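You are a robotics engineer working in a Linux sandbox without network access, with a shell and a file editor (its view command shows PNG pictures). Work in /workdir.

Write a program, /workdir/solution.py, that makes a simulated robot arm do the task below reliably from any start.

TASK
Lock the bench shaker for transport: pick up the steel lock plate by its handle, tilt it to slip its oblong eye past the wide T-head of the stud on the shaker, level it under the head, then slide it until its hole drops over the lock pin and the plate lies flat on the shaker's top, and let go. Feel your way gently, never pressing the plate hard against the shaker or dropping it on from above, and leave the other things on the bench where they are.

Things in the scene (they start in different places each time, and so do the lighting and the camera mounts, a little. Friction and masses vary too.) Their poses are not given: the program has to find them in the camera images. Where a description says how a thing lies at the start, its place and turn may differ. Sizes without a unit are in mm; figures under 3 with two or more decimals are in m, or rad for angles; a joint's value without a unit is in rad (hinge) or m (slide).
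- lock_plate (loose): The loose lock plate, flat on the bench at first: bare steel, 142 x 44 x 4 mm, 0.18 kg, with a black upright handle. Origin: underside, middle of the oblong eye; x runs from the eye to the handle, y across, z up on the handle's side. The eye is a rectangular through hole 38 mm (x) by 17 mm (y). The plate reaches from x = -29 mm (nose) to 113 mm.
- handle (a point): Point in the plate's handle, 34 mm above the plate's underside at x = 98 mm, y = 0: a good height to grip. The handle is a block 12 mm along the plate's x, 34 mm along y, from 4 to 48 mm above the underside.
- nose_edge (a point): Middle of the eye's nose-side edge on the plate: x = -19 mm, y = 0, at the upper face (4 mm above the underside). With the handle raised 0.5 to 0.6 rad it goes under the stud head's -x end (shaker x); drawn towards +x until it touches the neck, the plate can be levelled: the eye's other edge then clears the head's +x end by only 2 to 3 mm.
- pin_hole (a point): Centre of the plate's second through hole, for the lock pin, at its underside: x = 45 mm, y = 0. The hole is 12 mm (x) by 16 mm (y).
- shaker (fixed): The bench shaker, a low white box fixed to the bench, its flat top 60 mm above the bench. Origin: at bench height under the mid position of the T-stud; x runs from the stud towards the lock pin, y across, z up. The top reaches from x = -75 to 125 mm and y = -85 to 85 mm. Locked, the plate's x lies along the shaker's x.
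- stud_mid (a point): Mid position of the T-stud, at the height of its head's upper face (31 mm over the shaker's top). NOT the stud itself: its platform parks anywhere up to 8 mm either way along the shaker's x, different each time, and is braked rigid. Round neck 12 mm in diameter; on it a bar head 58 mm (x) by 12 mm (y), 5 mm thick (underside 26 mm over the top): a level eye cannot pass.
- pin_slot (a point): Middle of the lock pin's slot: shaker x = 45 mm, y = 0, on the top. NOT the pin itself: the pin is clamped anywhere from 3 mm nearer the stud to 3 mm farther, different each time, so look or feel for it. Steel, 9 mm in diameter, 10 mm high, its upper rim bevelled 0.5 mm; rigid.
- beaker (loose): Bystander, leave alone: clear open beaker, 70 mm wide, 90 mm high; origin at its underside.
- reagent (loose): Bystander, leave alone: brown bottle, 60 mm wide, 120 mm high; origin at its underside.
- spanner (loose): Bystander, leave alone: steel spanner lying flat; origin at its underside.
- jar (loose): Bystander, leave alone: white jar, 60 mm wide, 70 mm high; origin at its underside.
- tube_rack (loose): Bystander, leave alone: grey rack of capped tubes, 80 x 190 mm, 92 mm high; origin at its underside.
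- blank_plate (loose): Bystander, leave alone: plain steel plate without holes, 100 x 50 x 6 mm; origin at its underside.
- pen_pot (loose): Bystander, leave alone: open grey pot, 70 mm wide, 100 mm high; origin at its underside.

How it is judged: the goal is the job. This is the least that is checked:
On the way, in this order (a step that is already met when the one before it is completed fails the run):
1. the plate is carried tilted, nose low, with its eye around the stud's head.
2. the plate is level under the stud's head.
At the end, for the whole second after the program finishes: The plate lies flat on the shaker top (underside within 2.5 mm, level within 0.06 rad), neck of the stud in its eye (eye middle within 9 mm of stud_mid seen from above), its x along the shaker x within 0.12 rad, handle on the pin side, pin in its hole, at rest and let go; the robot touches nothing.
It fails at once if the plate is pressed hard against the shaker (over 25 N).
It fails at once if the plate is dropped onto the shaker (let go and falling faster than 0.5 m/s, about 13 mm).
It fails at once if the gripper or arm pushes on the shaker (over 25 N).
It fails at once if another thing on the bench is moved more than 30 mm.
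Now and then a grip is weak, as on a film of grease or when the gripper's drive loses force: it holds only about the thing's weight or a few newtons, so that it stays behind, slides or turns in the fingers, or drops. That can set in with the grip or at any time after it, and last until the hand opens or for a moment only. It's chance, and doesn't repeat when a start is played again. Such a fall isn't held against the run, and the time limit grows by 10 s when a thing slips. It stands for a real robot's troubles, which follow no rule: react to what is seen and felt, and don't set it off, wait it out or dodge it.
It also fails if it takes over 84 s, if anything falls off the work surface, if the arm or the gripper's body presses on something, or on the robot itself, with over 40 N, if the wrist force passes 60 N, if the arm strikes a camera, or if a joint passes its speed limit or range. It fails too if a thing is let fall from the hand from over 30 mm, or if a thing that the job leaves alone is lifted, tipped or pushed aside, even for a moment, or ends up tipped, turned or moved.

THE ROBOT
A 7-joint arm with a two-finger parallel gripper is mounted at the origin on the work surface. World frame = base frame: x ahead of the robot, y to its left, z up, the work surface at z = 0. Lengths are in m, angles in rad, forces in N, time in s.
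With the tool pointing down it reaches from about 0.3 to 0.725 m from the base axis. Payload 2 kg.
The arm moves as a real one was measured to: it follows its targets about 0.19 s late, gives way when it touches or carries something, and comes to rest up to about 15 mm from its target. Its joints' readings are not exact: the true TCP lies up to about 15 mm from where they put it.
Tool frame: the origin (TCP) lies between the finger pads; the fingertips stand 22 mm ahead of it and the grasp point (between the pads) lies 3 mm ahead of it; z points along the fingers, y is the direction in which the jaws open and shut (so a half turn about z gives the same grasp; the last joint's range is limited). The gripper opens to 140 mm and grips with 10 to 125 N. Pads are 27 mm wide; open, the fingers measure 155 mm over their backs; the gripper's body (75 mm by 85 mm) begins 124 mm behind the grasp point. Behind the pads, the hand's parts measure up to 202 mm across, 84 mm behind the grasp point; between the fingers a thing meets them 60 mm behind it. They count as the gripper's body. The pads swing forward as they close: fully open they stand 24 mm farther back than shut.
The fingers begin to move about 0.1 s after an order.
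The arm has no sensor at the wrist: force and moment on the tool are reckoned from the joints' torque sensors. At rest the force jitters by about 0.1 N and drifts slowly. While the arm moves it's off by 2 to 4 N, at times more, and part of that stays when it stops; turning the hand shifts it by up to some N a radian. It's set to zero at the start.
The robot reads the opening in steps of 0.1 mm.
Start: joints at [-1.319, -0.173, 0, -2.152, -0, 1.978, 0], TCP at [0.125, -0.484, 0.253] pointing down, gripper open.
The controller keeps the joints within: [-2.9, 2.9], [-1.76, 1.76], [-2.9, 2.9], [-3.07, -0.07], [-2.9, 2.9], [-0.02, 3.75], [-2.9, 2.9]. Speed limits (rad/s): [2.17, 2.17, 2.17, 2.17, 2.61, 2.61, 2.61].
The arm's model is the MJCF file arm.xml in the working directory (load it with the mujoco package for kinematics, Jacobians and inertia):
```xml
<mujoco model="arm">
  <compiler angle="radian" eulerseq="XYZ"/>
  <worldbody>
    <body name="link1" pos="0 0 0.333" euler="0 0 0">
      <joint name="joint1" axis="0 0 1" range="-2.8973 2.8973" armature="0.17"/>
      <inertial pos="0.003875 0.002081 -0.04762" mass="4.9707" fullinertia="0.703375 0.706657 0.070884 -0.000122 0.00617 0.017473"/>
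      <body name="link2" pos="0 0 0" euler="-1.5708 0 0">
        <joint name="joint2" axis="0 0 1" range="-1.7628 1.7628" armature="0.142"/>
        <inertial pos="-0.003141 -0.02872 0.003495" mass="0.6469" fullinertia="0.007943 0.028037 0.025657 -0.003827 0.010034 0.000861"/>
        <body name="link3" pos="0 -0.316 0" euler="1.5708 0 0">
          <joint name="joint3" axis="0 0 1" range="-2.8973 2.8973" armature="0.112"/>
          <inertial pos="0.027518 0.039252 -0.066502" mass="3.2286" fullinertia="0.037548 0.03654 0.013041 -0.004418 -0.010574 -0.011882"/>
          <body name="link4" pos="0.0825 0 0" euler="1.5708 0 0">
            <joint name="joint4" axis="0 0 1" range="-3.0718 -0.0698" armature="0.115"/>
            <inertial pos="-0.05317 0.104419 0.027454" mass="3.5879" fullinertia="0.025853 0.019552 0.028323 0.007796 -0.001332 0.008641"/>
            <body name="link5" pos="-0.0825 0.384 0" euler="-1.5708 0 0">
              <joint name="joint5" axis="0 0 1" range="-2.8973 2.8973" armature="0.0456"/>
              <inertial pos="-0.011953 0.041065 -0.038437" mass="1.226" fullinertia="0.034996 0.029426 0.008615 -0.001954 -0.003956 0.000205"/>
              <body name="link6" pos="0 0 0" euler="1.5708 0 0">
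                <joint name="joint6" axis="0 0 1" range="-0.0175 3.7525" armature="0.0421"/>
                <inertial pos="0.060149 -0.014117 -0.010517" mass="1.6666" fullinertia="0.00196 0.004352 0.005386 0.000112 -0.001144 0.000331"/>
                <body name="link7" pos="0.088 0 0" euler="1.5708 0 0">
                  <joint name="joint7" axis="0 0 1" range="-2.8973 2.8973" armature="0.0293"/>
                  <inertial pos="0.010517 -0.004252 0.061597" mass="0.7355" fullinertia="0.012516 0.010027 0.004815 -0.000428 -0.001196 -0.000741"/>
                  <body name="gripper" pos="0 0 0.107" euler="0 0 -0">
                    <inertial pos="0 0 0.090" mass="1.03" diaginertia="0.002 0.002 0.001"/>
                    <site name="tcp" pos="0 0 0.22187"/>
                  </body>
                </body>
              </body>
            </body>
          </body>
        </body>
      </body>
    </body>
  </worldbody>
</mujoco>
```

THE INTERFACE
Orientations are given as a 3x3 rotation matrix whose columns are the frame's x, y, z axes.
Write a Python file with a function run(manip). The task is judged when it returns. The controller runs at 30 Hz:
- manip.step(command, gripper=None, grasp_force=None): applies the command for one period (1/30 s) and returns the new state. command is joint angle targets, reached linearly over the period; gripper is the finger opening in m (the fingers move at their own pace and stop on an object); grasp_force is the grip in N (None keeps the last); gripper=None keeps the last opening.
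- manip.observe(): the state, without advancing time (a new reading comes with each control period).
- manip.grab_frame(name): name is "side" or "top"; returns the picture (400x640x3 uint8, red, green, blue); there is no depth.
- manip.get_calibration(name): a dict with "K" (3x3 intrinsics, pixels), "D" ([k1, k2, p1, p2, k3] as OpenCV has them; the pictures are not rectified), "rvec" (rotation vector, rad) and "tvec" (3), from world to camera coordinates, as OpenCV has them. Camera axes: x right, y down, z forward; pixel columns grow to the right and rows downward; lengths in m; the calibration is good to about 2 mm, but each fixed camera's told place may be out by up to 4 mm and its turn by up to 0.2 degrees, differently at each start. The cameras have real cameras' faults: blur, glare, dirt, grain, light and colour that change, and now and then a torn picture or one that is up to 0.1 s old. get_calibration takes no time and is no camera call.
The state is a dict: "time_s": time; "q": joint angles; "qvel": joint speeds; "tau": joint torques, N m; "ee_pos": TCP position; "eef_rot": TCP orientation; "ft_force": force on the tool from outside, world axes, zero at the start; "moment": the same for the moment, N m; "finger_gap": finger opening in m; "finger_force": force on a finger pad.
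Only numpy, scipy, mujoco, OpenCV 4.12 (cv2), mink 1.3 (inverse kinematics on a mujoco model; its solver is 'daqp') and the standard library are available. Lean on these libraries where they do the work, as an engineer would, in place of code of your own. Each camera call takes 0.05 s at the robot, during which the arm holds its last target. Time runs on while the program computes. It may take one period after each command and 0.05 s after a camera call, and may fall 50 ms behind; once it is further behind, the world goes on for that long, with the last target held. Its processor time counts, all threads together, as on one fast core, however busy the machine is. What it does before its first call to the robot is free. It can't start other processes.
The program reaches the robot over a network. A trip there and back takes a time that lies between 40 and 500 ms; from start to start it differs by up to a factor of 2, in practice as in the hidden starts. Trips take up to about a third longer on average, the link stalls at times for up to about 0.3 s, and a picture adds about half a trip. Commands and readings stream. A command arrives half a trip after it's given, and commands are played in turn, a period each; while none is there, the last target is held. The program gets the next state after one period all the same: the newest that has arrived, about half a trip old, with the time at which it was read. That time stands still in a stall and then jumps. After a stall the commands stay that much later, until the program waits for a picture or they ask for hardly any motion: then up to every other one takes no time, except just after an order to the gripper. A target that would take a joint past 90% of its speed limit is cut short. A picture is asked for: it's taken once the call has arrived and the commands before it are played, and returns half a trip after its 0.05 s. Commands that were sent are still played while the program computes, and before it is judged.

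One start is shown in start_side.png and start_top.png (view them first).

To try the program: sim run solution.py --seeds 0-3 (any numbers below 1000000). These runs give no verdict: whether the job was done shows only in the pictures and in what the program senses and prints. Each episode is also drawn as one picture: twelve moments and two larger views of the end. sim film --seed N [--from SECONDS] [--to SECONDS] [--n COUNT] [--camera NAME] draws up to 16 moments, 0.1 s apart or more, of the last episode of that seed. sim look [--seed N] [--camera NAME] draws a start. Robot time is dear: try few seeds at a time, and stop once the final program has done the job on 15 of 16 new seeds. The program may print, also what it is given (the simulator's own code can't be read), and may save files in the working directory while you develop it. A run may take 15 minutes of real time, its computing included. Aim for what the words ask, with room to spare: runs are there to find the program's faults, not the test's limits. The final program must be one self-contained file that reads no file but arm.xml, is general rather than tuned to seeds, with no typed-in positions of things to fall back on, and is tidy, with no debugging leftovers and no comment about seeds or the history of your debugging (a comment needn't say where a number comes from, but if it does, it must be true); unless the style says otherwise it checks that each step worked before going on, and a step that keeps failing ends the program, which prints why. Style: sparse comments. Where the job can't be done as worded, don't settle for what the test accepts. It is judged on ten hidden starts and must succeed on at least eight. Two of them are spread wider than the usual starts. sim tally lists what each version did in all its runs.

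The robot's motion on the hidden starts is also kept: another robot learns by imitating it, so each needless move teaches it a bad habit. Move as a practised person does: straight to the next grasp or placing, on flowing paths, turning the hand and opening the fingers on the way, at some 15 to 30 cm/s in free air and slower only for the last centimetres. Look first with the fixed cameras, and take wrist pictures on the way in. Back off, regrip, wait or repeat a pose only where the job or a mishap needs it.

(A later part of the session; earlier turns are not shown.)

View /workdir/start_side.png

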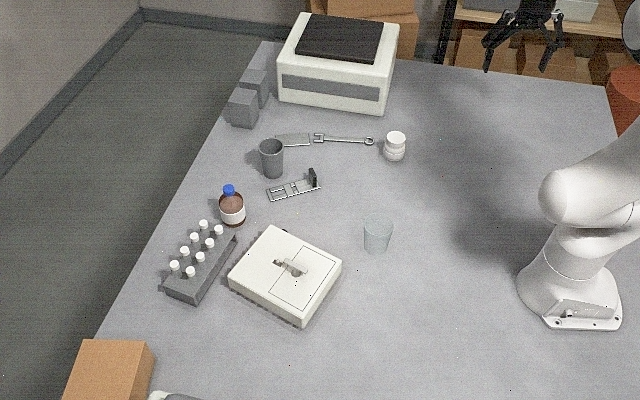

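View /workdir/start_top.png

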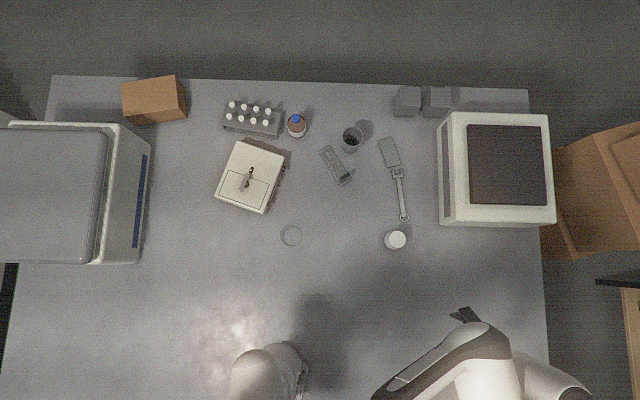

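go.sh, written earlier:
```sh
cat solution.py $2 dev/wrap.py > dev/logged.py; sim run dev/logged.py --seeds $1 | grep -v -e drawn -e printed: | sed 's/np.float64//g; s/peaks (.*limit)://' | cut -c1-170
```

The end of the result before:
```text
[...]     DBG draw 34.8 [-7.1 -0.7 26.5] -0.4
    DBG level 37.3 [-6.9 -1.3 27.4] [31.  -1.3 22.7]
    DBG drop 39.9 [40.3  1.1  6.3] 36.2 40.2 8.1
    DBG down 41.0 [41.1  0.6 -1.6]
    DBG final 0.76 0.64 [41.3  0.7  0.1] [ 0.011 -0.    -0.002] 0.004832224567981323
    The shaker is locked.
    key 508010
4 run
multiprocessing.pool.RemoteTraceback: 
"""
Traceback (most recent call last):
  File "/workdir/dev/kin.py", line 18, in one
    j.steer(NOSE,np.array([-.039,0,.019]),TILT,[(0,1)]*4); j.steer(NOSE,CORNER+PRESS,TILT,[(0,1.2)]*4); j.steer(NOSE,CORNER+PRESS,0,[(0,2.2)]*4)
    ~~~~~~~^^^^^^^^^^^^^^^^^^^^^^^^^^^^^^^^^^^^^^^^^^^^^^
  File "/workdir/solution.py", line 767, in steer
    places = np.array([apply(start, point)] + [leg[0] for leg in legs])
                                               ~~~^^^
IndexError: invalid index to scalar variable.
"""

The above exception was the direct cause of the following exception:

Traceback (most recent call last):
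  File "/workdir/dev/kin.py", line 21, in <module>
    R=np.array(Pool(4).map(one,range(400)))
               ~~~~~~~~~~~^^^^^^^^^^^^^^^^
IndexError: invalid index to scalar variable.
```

```bash
cd /workdir && cat -n solution.py | sed -n 1,520p
```

```bash
cd /workdir && cat -n solution.py | sed -n 520,1100p
```

```bash
cd /workdir && cat go.sh dev/tr.py dev/inj.py dev/wrap.py dev/common.py; ls data | head -80; sim tally
```

```text
     1	"""Locks the bench shaker: the lock plate goes over the T-stud and down onto the pin."""
     2	import itertools
     3	from collections import deque
     4	
     5	import cv2
     6	import mink
     7	import mujoco
     8	import numpy as np
     9	from scipy import fft
    10	from scipy.spatial.transform import Rotation
    11	
    12	cv2.setNumThreads(1)
    13	inv, norm = np.linalg.inv, np.linalg.norm
    14	MM = 1e-3
    15	DT = 1 / 30
    16	UP = np.array([0.0, 0.0, 1.0])
    17	WORK_AREA = (0.2, 0.87, -0.5, 0.5)
    18	
    19	
    20	class Setback(Exception):
    21	    """A step did not work out."""
    22	
    23	
    24	class Lost(Setback):
    25	    """The plate is no longer in the hand."""
    26	
    27	
    28	class Blocked(Setback):
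    29	    """Something is pushing back too hard."""
    30	
    31	
    32	# ---------------------------------------------------------------- geometry
    33	
    34	def pose(p=(0, 0, 0), rotvec=(0, 0, 0)):
    35	    T = np.eye(4)
    36	    T[:3, :3] = cv2.Rodrigues(np.array(rotvec, float))[0]
    37	    T[:3, 3] = p
    38	    return T
    39	
    40	
    41	def apply(T, points):
    42	    return np.asarray(points) @ T[:3, :3].T + T[:3, 3]
    43	
    44	
    45	def yaw_of(T):
    46	    return np.arctan2(T[1, 0], T[0, 0])
    47	
    48	
    49	def rotvec_of(T):
    50	    return Rotation.from_matrix(T[:3, :3]).as_rotvec()
    51	
    52	
    53	def part_of(move, share):
    54	    return pose(move[:3, 3] * share, rotvec_of(move) * share)
    55	
    56	
    57	def wrap(angle):
    58	    return (angle + np.pi) % (2 * np.pi) - np.pi
    59	
    60	
    61	def ease(t, start, duration):
    62	    """From 0 to 1: a smooth start and stop, with a steady pace between them on long moves."""
    63	    ramp = min(duration / 2, 0.7)
    64	
    65	    def run_up(s):
    66	        u = np.clip(s / ramp, 0, 1)
    67	        return ramp * (u ** 3 - u ** 4 / 2) + max(s - ramp, 0)
    68	
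    69	    return (run_up(t - start) - run_up(t - start - duration + ramp)) / (duration - ramp)
    70	
    71	
    72	def rect(x0, x1, y0, y1):
    73	    return [(x0, y0), (x1, y0), (x1, y1), (x0, y1)]
    74	
    75	
    76	def circle(r, n=12, x=0):
    77	    return [(x + r * np.cos(a), r * np.sin(a)) for a in np.arange(n) * 2 * np.pi / n]
    78	
    79	
    80	def cuboid(x0, x1, y0, y1, z0, z1):
    81	    return np.array([(*p, z) for p in rect(x0, x1, y0, y1) for z in (z0, z1)]) * MM
    82	
    83	
    84	def cylinder(r, z0, z1):
    85	    return np.array([(*p, z) for p in circle(r) for z in (z0, z1)]) * MM
    86	
    87	
    88	# ---------------------------------------------------------------- models (mm)
    89	
    90	def walls(lower, z0, upper, z1):
    91	    return [[(*lower[i - 1], z0), (*lower[i], z0), (*upper[i], z1), (*upper[i - 1], z1)] for i in range(len(lower))]
    92	
    93	
    94	def block(x0, x1, y0, y1, z0, z1, bevel, shade, zone=0):
    95	    """Faces of a box as (painting order, shade, corners)."""
    96	    foot, top = rect(x0, x1, y0, y1), rect(x0 + bevel, x1 - bevel, y0 + bevel, y1 - bevel)
    97	    faces = [(0, f"{shade} side {i}", f) for i, f in enumerate(walls(foot, z0, foot, z1 - bevel))]
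    98	    if bevel:
    99	        faces += [(1, f"{shade} bevel {i}", f) for i, f in enumerate(walls(foot, z1 - bevel, top, z1))]
   100	    return faces + patch(top, z1, f"{shade} {zone}")
   101	
   102	
   103	def sides_of(*outlines):
   104	    return np.array([[(*o[i - 1], 0), (*o[i], 0)] for o in outlines for i in range(len(o))]) * MM
   105	
   106	
   107	def patch(outline, z, shade):
   108	    p = [(*q, z) for q in outline]
   109	    return [(2, shade, [p[0], *p[i:i + 3]]) for i in range(1, len(p) - 2, 2)]
   110	
   111	
   112	def post(outline, z0, z1, shade):
   113	    return [(0, shade, f) for f in walls(outline, z0, outline, z1)]
   114	
   115	
   116	class Model:
   117	    """Groups of faces, painted in turn. The groups in `sliding` can shift along x."""
   118	
   119	    def __init__(self, *groups, sliding=()):
   120	        faces = [(*f, k in sliding) for k, g in enumerate(groups) for f in sorted(g, key=lambda f: f[0])]
   121	        names, shade = np.unique([f[1] for f in faces], return_inverse=True)
   122	        self.shade, self.shades = shade + 1, len(names) + 1
   123	        self.corners = c = np.array([f[2] for f in faces], float) * MM
   124	        self.sliding = np.array([f[3] for f in faces])[:, None, None] * np.array([1, 0, 0])
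   125	        self.normals = np.cross(c[:, 1] - c[:, 0], c[:, 2] - c[:, 1])
   126	
   127	
   128	PLATE_BARS = [(-29, -19, -22, 22), (-19, 19, 8.5, 22), (-19, 19, -22, -8.5), (19, 39, -22, 22),
   129	              (39, 51, 8, 22), (39, 51, -22, -8), (51, 113, -22, 22)]
   130	PLATE = Model([f for bar in PLATE_BARS for f in block(*bar, 0, 4, 1, "steel", np.digitize(bar[0], [-20, 0, 45]))],
   131	              block(92, 104, -17, 17, 4, 48, 0, "handle"))
   132	PLATE_LINES = sides_of(rect(-29, 113, -22, 22), *2 * [rect(-19, 19, -8.5, 8.5)], rect(39, 51, -8, 8))   # the eye counts double
   133	NOSE = np.array([-19, 0, 4]) * MM
   134	HOLE = np.array([45, 0, 0]) * MM
   135	FAR_EDGE = np.array([19, 0, 0]) * MM
   136	PLATE_CENTRE = np.array([55, 0, 6]) * MM
   137	PLATE_CORNERS = cuboid(-29, 113, -22, 22, 0, 0)
   138	PLATE_WEIGHT = 0.18 * 9.81
   139	
   140	PLATFORM_SEAM = [(-61, -60, -70, 70), (25, 26, -70, 70), (-61, 26, -70.5, -69.5), (-61, 26, 69.5, 70.5)]
   141	SHAKER = Model(block(-75, 125, -85, 85, 0, 60, 2, "case"),
   142	               [f for s in PLATFORM_SEAM for f in patch(rect(*s), 60, "seam")] + patch(circle(10.5), 60, "collar"),
   143	               patch(rect(34, 56, -5.5, 5.5), 60, "slot"),
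   144	               post(circle(4.5, 8, 45), 60, 70, "pin") + patch(circle(4.5, 8, 45), 70, "tip"),
   145	               post(circle(6, 8), 60, 86, "neck"),
   146	               block(-29, 29, -6, 6, 86, 91, 1, "head"), sliding=(1, 4, 5))
   147	SHAKER_LINES = sides_of(rect(-75, 125, -85, 85), rect(-60.5, 25.5, -70, 70))
   148	TOP = 60 * MM
   149	HEAD = [cuboid(-29, 29, -6, 6, 31, 31), cuboid(-29, 29, -6, 6, 26, 31)]
   150	
   151	HAND = [cuboid(-17, 17, -18, 18, -50, 25), np.r_[cuboid(-18, 18, -41, 41, -57, -57), cuboid(-18, 18, -65, 65, -150, -135)],
   152	        cylinder(45, -215, -121), cylinder(51, -300, -215)]
   153	
   154	
   155	# ---------------------------------------------------------------- vision
   156	
   157	class Camera:
   158	    def __init__(self, calibration):
   159	        self.K, self.D = np.array(calibration["K"]), np.array(calibration["D"])
   160	        self.T = pose(calibration["tvec"], calibration["rvec"])
   161	
   162	    @property
   163	    def eye(self):
   164	        return inv(self.T)[:3, 3]
   165	
   166	    def project(self, points):
   167	        c = apply(self.T, points)
   168	        x, y = c[..., 0] / c[..., 2], c[..., 1] / c[..., 2]
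   169	        k1, k2, p1, p2, k3 = self.D
   170	        r = x * x + y * y
   171	        gain = 1 + r * (k1 + r * (k2 + r * k3))
   172	        u = x * gain + 2 * p1 * x * y + p2 * (r + 2 * x * x)
   173	        v = y * gain + 2 * p2 * x * y + p1 * (r + 2 * y * y)
   174	        return np.stack([u * self.K[0, 0] + self.K[0, 2], v * self.K[1, 1] + self.K[1, 2]], -1)
   175	
   176	
   177	def merge(frames):
   178	    grey = [f.astype("f4").mean(2) for f in frames]
   179	    level = np.mean([g.mean() for g in grey])
   180	    return np.median([g * (level / g.mean()) for g in grey], 0).astype("f4")
   181	
   182	
   183	class EdgeMap:
   184	    """The pictures' edges laid out on the level plane at height z, to be searched for outlines."""
   185	    CELL = 2.5 * MM
   186	
   187	    def __init__(self, cameras, images, z, area=WORK_AREA):
   188	        self.xs, self.ys = np.arange(*area[:2], self.CELL), np.arange(*area[2:], self.CELL)
   189	        grid = np.stack(np.broadcast_arrays(self.xs[:, None], self.ys, z), -1)
   190	        edges = 0
   191	        for name, camera in cameras.items():
   192	            flat = cv2.remap(images[name], camera.project(grid).astype("f4"), None, cv2.INTER_CUBIC,
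   193	                             borderMode=cv2.BORDER_REPLICATE)
   194	            g = cv2.Sobel(flat, -1, 0, 1) + 1j * cv2.Sobel(flat, -1, 1, 0)
   195	            power = np.abs(g) ** 2
   196	            edges = edges + g * g / (power + 12 * np.median(power) + 1e-9)   # squared: either side may be the light one
   197	        edges = cv2.GaussianBlur(edges.real, (0, 0), 0.8) + 1j * cv2.GaussianBlur(edges.imag, (0, 0), 0.8)
   198	        self.spectrum = fft.fft2(edges.astype("c8"), [fft.next_fast_len(n + 20) for n in edges.shape])
   199	
   200	    def peaks(self, sides, count):
   201	        """Best (score, place) for an outline given as pairs of x, y ends."""
   202	        a, b = (sides[..., 0] + 1j * sides[..., 1]).T / self.CELL
   203	        points = np.linspace(a, b, 60)
   204	        kernel = np.zeros_like(self.spectrum)
   205	        np.add.at(kernel, (-np.rint(points.real).astype(int), -np.rint(points.imag).astype(int)),
   206	                  -np.conj(b - a) ** 2 / np.abs(b - a) / (60 * np.abs(b - a).sum()))
   207	        score = fft.ifft2(self.spectrum * fft.fft2(kernel)).real[:len(self.xs), :len(self.ys)]
   208	        found = []
   209	        for _ in range(count):
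   210	            i, j = np.unravel_index(score.argmax(), score.shape)
   211	            found.append((score[i, j], np.array([self.xs[i], self.ys[j], 0])))
   212	            score[max(i - 12, 0):i + 12, max(j - 12, 0):j + 12] = 0
   213	        return found
   214	
   215	    def find(self, sides, count):
   216	        """The best poses of a level outline."""
   217	        turns = [pose(rotvec=yaw * UP) for yaw in np.arange(90) * 2 * np.pi / 90]
   218	        return distinct([(s, pose(p) @ R) for R in turns for s, p in self.peaks(apply(R, sides), 2)], count)
   219	
   220	
   221	def distinct(scored, count):
   222	    """The best poses of (score, pose) pairs, leaving out near repeats."""
   223	    best = []
   224	    for _, T in sorted(scored, key=lambda s: -s[0]):
   225	        if all(norm((T - B)[:3, 3]) > 0.015 or norm(rotvec_of(inv(B) @ T)) > 0.3 for B in best):
   226	            best.append(T)
   227	            if len(best) == count:
   228	                break
   229	    return best
   230	
   231	
   232	class View:
   233	    """A window of a picture, compared with drawings of a model whose shades are fitted to it.
   234	
   235	    Only pixels within `reach` of the model count, and none behind the point clouds in `hidden`.
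   236	    `empty` is the same scene without the thing; the parts in `shiny` may have changed shade since."""
   237	    FINE = 5
   238	
   239	    def __init__(self, camera, image, model, T, reach=2, hidden=(), inside=None, empty=None, shiny=()):
   240	        self.camera, self.model = camera, model
   241	        uv = camera.project(apply(T, model.corners)).reshape(-1, 2)
   242	        limit = np.array(image.shape[::-1])
   243	        self.origin = np.clip(uv.min(0).astype(int) - reach - 4, 0, limit - 24)
   244	        end = np.clip(uv.max(0).astype(int) + reach + 5, self.origin + 24, limit)
   245	        self.size = end - self.origin
   246	        window = np.s_[self.origin[1]:end[1], self.origin[0]:end[0]]
   247	        self.image = image[window][..., None]
   248	        rows, cols = np.indices(self.size[::-1] * self.FINE) // self.FINE
   249	        self.cell = (rows * self.size[0] + cols) * model.shades
   250	
   251	        clear = np.ones(self.image.shape, bool) if inside is None else self.hull(inside) > 0.5
   252	        for points in hidden:
   253	            clear &= self.hull(points) < 0.2
   254	        self.clear = clear.astype("f4")
   255	        outline = (self.shrink(self.labels(T, 0.0) > 0) > 0.1).astype("u1")
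   256	        self.near = (cv2.dilate(outline, np.ones((2 * reach + 1,) * 2)) > 0) & clear[..., 0]
   257	
   258	        self.behind = np.ones_like(self.image)
   259	        if empty is not None:
   260	            old = empty[window][..., None] / empty[window].mean()
   261	            y, x = np.mgrid[-1:1:1j * self.size[1], -1:1:1j * self.size[0]].astype("f4")[..., None]
   262	            self.behind = np.dstack([old, old * x, old * y, old * x * y] + [self.hull(part) for part in shiny])
   263	
   264	    def shrink(self, fine):
   265	        return cv2.resize(fine.astype("f4"), tuple(self.size), interpolation=cv2.INTER_AREA)[..., None]
   266	
   267	    def fine_pixels(self, points):
   268	        return np.rint(((self.camera.project(points) - self.origin + 0.5) * self.FINE - 0.5) * 16).astype("i4")
   269	
   270	    def hull(self, points):
   271	        canvas = np.zeros(self.size[::-1] * self.FINE, "u1")
   272	        return self.shrink(cv2.fillConvexPoly(canvas, cv2.convexHull(self.fine_pixels(points)), 1, cv2.LINE_8, 4))
   273	
   274	    def labels(self, T, slide):
   275	        corners = self.model.corners + self.model.sliding * slide
   276	        seen = np.einsum("ij,ij->i", inv(self.camera.T @ T)[:3, 3] - corners[:, 0], self.model.normals) > 0
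   277	        canvas = np.zeros(self.size[::-1] * self.FINE, "u1")
   278	        for quad, shade in zip(self.fine_pixels(apply(T, corners[seen])), self.model.shade[seen]):
   279	            cv2.fillConvexPoly(canvas, quad, int(shade), cv2.LINE_8, 4)
   280	        return canvas
   281	
   282	    def detail(self, layers, sigma):
   283	        """Band-passed layers at the pixels that count."""
   284	        stack = np.dstack([layers * self.clear, self.clear])
   285	        sharp, soft = (cv2.GaussianBlur(stack, (0, 0), s)[self.near].astype(float) for s in (sigma, 3 * sigma))
   286	        return sharp[:, :-1] / sharp[:, -1:] - soft[:, :-1] / soft[:, -1:]
   287	
   288	    def draw(self, T, slide, shades):
   289	        labels, n = self.labels(T, slide), self.model.shades
   290	        table = np.zeros(256, "f4")
   291	        table[1:n] = shades[:n - 1]
   292	        background = self.behind @ shades[n - 1:, None].astype("f4")
   293	        return self.shrink(cv2.LUT(labels, table)) + self.shrink(labels == 0) * background
   294	
   295	    def compare(self, T, slide, sigma):
   296	        count = np.bincount((self.cell + self.labels(T, slide)).ravel(), minlength=self.image.size * self.model.shades)
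   297	        cover = count.reshape(*self.near.shape, -1).astype("f4") / self.FINE ** 2
   298	        A = self.detail(np.dstack([self.image, cover[..., 1:], cover[..., :1] * self.behind]), sigma)
   299	        y, A, w = A[:, 0], A[:, 1:], 1.0
   300	        for _ in range(3):
   301	            shades = np.linalg.solve((A.T * w) @ A + 2e-3 * np.eye(A.shape[1]), (A.T * w) @ y)
   302	            residual = y - A @ shades
   303	            noise = 1.5 * np.median(np.abs(residual)) + 0.2 if len(y) else 1.0
   304	            w = 1 / (1 + (residual / (2.5 * noise)) ** 2)
   305	        return A, shades, residual, w / (12 * noise ** 2)
   306	
   307	    def match(self, T, slide=0.0, sigma=0.9):
   308	        """Share of the picture's new detail that the drawing explains."""
   309	        residual, new = self.compare(T, slide, sigma)[2], self.news(sigma)
   310	        return 1 - (residual @ residual + 1) / (new @ new + 1)
   311	
   312	    def news(self, sigma):
   313	        """Detail that the background does not explain."""
   314	        layers = self.detail(np.dstack([self.image, self.behind]), sigma)
   315	        y, A = layers[:, 0], layers[:, 1:]
   316	        return y - A @ np.linalg.solve(A.T @ A + 2e-3 * np.eye(A.shape[1]), A.T @ y)
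   317	
   318	    def misfit(self, T):
   319	        """Negative log likelihood, give or take a constant."""
   320	        residual = self.compare(T, 0.0, 0.8)[2]
   321	        return len(residual) / 12 * np.log((np.abs(residual).sum() + 1) / (len(residual) + 1))
   322	
   323	    def shifts(self, T, reach, count):
   324	        """T, shifted level by up to `reach` to the places where the drawing resembles the picture most."""
   325	        steps = np.arange(-reach, reach + MM / 2, MM)
   326	        moves = np.stack(np.broadcast_arrays(steps[:, None], steps, 0.0), -1)
   327	        uv = self.camera.project(T[:3, 3] + moves) - self.camera.project(T[:3, 3])
   328	        pixels = int(np.abs(uv).max()) + 2
   329	        picture = np.zeros(self.near.shape, "f4")
   330	        new = self.news(0.9)
   331	        picture[self.near] = np.tanh(new / (2 * new.std() + 1e-3))
   332	        A = self.compare(T, 0.0, 0.9)[0][:, :self.model.shades - 1]
   333	        y = np.lib.stride_tricks.sliding_window_view(np.pad(picture, pixels), (2 * pixels + 1,) * 2)[self.near]
   334	        b = A.T @ y.reshape(len(A), -1)
   335	        score = (b * np.linalg.solve(A.T @ A + 2e-2 * np.eye(A.shape[1]), b)).sum(0).reshape(2 * pixels + 1, -1)
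   336	        score = cv2.remap(score.astype("f4"), (uv + pixels).astype("f4"), None, cv2.INTER_CUBIC)
   337	        found = []
   338	        for _ in range(count):
   339	            move = moves.reshape(-1, 3)[score.argmax()]
   340	            found.append(pose(move) @ T)
   341	            score[norm(moves - move, axis=2) < 3.5 * MM] = 0
   342	        return found
   343	
   344	
   345	def fit(views, T, spread, sigmas, slide=0.0, expected=None):
   346	    """Gauss-Newton fit of the drawing to the views. `spread` is how far x, y, z, roll, pitch, yaw and
   347	    slide may be off the `expected` pose (0 holds one); `sigmas` is the blur in each round."""
   348	    spread = np.array(spread, float)
   349	    free = np.flatnonzero(spread)
   350	    nudges = np.diag([0.6 * MM] * 3 + [0.03, 0.015, 0.012, 0.6 * MM])[free]
   351	    expected = T if expected is None else expected
   352	
   353	    def at(x):
   354	        return expected @ pose(x[:3], x[3:6]), slide + x[6]
   355	
   356	    x = np.r_[(inv(expected) @ T)[:3, 3], rotvec_of(inv(expected) @ T), 0]
   357	    for sigma in sigmas:
   358	        H, g = np.diag(spread[free] ** -2.0), -x[free] / spread[free] ** 2
   359	        for view in views:
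   360	            A, shades, residual, w = view.compare(*at(x), sigma)
   361	            J = view.detail(np.dstack([(view.draw(*at(x + d), shades) - view.draw(*at(x - d), shades)) / (2 * d.sum())
   362	                                       for d in nudges]), sigma)
   363	            J = J - A @ np.linalg.solve((A.T * w) @ A + 1e-6 * np.eye(A.shape[1]), (A.T * w) @ J)
   364	            H += (J.T * w) @ J
   365	            g += (J.T * w) @ residual
   366	        x[free] += 1.3 * np.linalg.solve(H, g)
   367	    return at(x)
   368	
   369	
   370	def track_plate(view_of, expected, doubt, turn_doubt):
   371	    """Pose of the plate near an expected one. The side view gives a line of sight, the top view the place on it."""
   372	    def surprise(T):
   373	        return 1.5 * np.log1p((norm(T[:3, 3] - expected[:3, 3]) / doubt) ** 2)
   374	
   375	    side = view_of("side", expected, 11)
   376	    starts = [fit([side], T, [0.003, 0.003, 0, 0, 0, turn_doubt, 0], (1.1, 0.9, 0.8))[0]
   377	              for T in side.shifts(expected, 18 * MM, 3)]
   378	    T = min(starts, key=lambda T: side.misfit(T) + surprise(T))
   379	    ray = side.camera.eye - T[:3, 3]
   380	    top = view_of("top", T, 5)
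   381	    T = min((pose(ray * rise / ray[2]) @ T for rise in np.arange(-14, 15) * MM), key=lambda T: top.misfit(T) + surprise(T))
   382	    views = [view_of(name, T, 2) for name in ("side", "top")]
   383	    T, _ = fit(views, T, [doubt] * 3 + [turn_doubt] * 3 + [0], (1.0, 0.8, 0.8, 0.7, 0.7), expected=expected)
   384	    return T, views
   385	
   386	
   387	def locate_stud(cameras, images):
   388	    """Frame at the foot of the stud, and the stud's offset from its mid position.
   389	
   390	    The cameras are shifted so that they agree on it, which takes out their mounting errors."""
   391	    rough, = EdgeMap(cameras, images, TOP).find(SHAKER_LINES, 1)
   392	    studs, slides = {}, []
   393	    for name, camera in cameras.items():
   394	        T, _ = fit([View(camera, images[name], SHAKER, rough, 5)], rough, [0.01, 0.01, 0, 0, 0, 0.05, 0], (2.5, 1.8, 1.4))
   395	        view = View(camera, images[name], SHAKER, T, inside=apply(T, cuboid(-71, 121, -80, 80, 60, 60)))
   396	        slide = max(np.arange(-12, 13, 2) * MM, key=lambda s: view.match(T, s, 1.3))
   397	        T, slide = fit([view], T, [0.004, 0.004, 0, 0, 0, 0.02, 0.01], (1.5, 1.2, 1, 0.8, 0.8), slide)
   398	        if view.match(T, slide) < 0.55:
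   399	            raise Setback(f"the {name} camera does not show the shaker clearly")
   400	        studs[name] = T @ pose((slide, 0, TOP))
   401	        slides.append(slide)
   402	    first = next(iter(studs.values()))
   403	    turn = np.mean([yaw_of(inv(first) @ T) for T in studs.values()])
   404	    stud = pose(np.mean([T[:3, 3] for T in studs.values()], 0), (yaw_of(first) + turn) * UP)
   405	    for name, camera in cameras.items():
   406	        camera.T = camera.T @ studs[name] @ inv(stud)
   407	    return stud, float(np.clip(np.mean(slides), -8 * MM, 8 * MM))
   408	
   409	
   410	def locate_tall_things(cameras, images):
   411	    """Centres of the round things (pot, beaker, bottle) that are tall enough to meet the knuckles."""
   412	    rims = [(34, 0.1), (35, 0.09), (29, 0.08)]
   413	    return [centre for radius, z in rims
   414	            for score, centre in EdgeMap(cameras, images, z).peaks(sides_of(circle(radius)), 4) if score > 0.55]
   415	
   416	
   417	def locate_flat_plate(cameras, images):
   418	    """The plate lying on the bench, as (match, pose)."""
   419	    found = []
   420	    for T in EdgeMap(cameras, images, 3 * MM).find(PLATE_LINES, 5):
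   421	        views = [View(camera, images[name], PLATE, T, 4) for name, camera in cameras.items()]
   422	        poses = [fit([view], T, [0.01, 0.01, 0, 0, 0, 0.1, 0], (2, 1.5, 1.2, 1, 0.9))[0] for view in views]
   423	        found.append((np.mean([v.match(P) for v, P in zip(views, poses)]),
   424	                      poses[0] @ part_of(inv(poses[0]) @ poses[1], 0.5)))
   425	        if found[-1][0] > 0.7:
   426	            break
   427	    return max(found, key=lambda f: f[0])
   428	
   429	
   430	def locate_fallen_plate(cameras, changes, view_of, area, slants):
   431	    """The plate lying handle up within an area, at about one of the slants (roll, pitch), as (match, pose).
   432	
   433	    `changes` are the pictures divided by those of the empty scene."""
   434	    middle = np.array([np.mean(area[:2]), np.mean(area[2:]), 0.05])
   435	    sights = [(camera.eye, EdgeMap({name: camera}, changes, middle[2], area)) for name, camera in cameras.items()]
   436	    starts = []
   437	    for yaw, slant in itertools.product(np.arange(72) * 2 * np.pi / 72, slants):
   438	        R = pose(rotvec=yaw * UP) @ pose(rotvec=(*slant, 0)) @ pose(-PLATE_CENTRE)
   439	        sides = apply(R, PLATE_LINES + 3 * MM * UP)
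   440	        rays = [[(score, eye, place + middle[2] * UP)
   441	                 for score, place in edges.peaks(sides - sides[..., 2:] * (eye - middle) / (eye - middle)[2], 2)]
   442	                for eye, edges in sights]
   443	        for a, b in itertools.product(*rays):
   444	            centre, miss = meet(*a[1:], *b[1:])
   445	            if miss < 10 * MM and -0.01 < centre[2] < 0.13:
   446	                starts.append((a[0] + b[0], pose(centre) @ R))
   447	
   448	    def refine(T, sigmas):
   449	        T, _ = fit([view_of(name, T, 3) for name in cameras], T, [0.008] * 3 + [0.2, 0.1, 0.1, 0], sigmas)
   450	        return np.mean([view_of(name, T, 2).match(T) for name in cameras]), T
   451	
   452	    if not starts:
   453	        return 0.0, None
   454	    _, T = max((refine(T, (2.0, 1.6, 1.3, 1.1, 1.0)) for T in distinct(starts, 4)), key=lambda f: f[0])
   455	    return refine(T, (1.2, 1.0, 0.9, 0.8))
   456	
   457	
   458	def meet(eye_a, through_a, eye_b, through_b):
   459	    """Where two lines of sight pass each other, and how far apart."""
   460	    a, b = through_a - eye_a, through_b - eye_b
   461	    s, t = np.linalg.lstsq(np.c_[a, -b], eye_b - eye_a, rcond=None)[0]
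   462	    p, q = eye_a + s * a, eye_b + t * b
   463	    return (p + q) / 2, norm(p - q)
   464	
   465	
   466	def paint_out(camera, image, T):
   467	    """The picture without the plate at T."""
   468	    mask = np.zeros(image.shape, "u1")
   469	    for part in (cuboid(-36, 120, -29, 29, 0, 4), cuboid(85, 111, -24, 24, 0, 52)):
   470	        cv2.fillConvexPoly(mask, cv2.convexHull(np.rint(camera.project(apply(T, part))).astype("i4")), 1)
   471	    return np.where(mask, cv2.inpaint(image.clip(0, 255).astype("u1"), mask, 3, cv2.INPAINT_TELEA), image)
   472	
   473	
   474	# ---------------------------------------------------------------- arm
   475	
   476	class Arm:
   477	    """Follows TCP poses closely. The arm acts as a spring with sticky joints, so its targets are offset
   478	    for friction, drag and load. The figures were fitted to its motion and to camera views of it."""
   479	    JOINT_STIFFNESS = np.diag([40.0, 30, 50, 25, 35, 25, 10])
   480	    JOINT_DAMPING = np.diag([5.1, 7.8, 5.5, 6.4, 3.9, 2.4, 1.3])
   481	    FLANGE_STIFFNESS = np.repeat([370.0, 13.6], 3)
   482	    FLANGE_DAMPING = np.repeat([36.0, 2.0], 3)
   483	    FRICTION = np.array([0.68, 1.03, 0.43, 0.91, 1.18, 0.63, 0.39])
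   484	    BIAS = np.array([0.02, -0.83, -0.13, 0.44, 0.09, 0.15, 0.025])
   485	    HAND_WEIGHT, HAND_MOMENT = 0.27, np.array([-0.15, -0.058, 0.12])    # what the controller leaves out, at the flange
   486	    READING_OFFSET = np.array([7.0, -9, 5, -11, 18, 1, -6]) * 1e-3
   487	    CLOSE_ENOUGH = np.array([1.0, 1.0, 1.5, 1.2, 2.0, 2.0, 4.0]) * 1e-3
   488	
   489	    def __init__(self, manip):
   490	        self.manip = manip
   491	        self.model = mujoco.MjModel.from_xml_path("arm.xml")
   492	        self.model.jnt_range += (0.06, -0.06)
   493	        self.config, self.sensed = mink.Configuration(self.model), mink.Configuration(self.model)
   494	        self.limits = [mink.ConfigurationLimit(self.model, gain=0.5)]
   495	        self.reach = mink.FrameTask("tcp", "site", 1.0, 0.3)
   496	        self.posture = mink.PostureTask(self.model, [0, 0, 0.02, 0, 0.003, 0, 0])
   497	        self.posture.set_target(np.zeros(7))
   498	        self.state = manip.observe()
   499	        self.q, self.speed = self.state["q"] + self.READING_OFFSET, np.zeros(7)
   500	        self.target = self.previous = self.tcp
   501	        self.history = [self.q]
   502	        self.heading = np.zeros(7)
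   503	        self.lag = 0.2
   504	        self.opening = None
   505	        self.load = None
   506	
   507	    @property
   508	    def tcp(self):
   509	        self.sensed.update(self.state["q"] + self.READING_OFFSET)
   510	        return self.sensed.get_transform_frame_to_world("tcp", "site").as_matrix()
   511	
   512	    def solve(self, T, q, damping=1e-3):
   513	        self.config.update(q)
   514	        self.reach.set_target(mink.SE3.from_matrix(T))
   515	        for _ in range(3):
   516	            move = mink.solve_ik(self.config, [self.reach, self.posture], 1.0, "daqp", damping, limits=self.limits)
   517	            self.config.integrate_inplace(move, 1.0)
   518	        return self.config.q.copy()
   519	
   520	    def jacobian(self, point):
```

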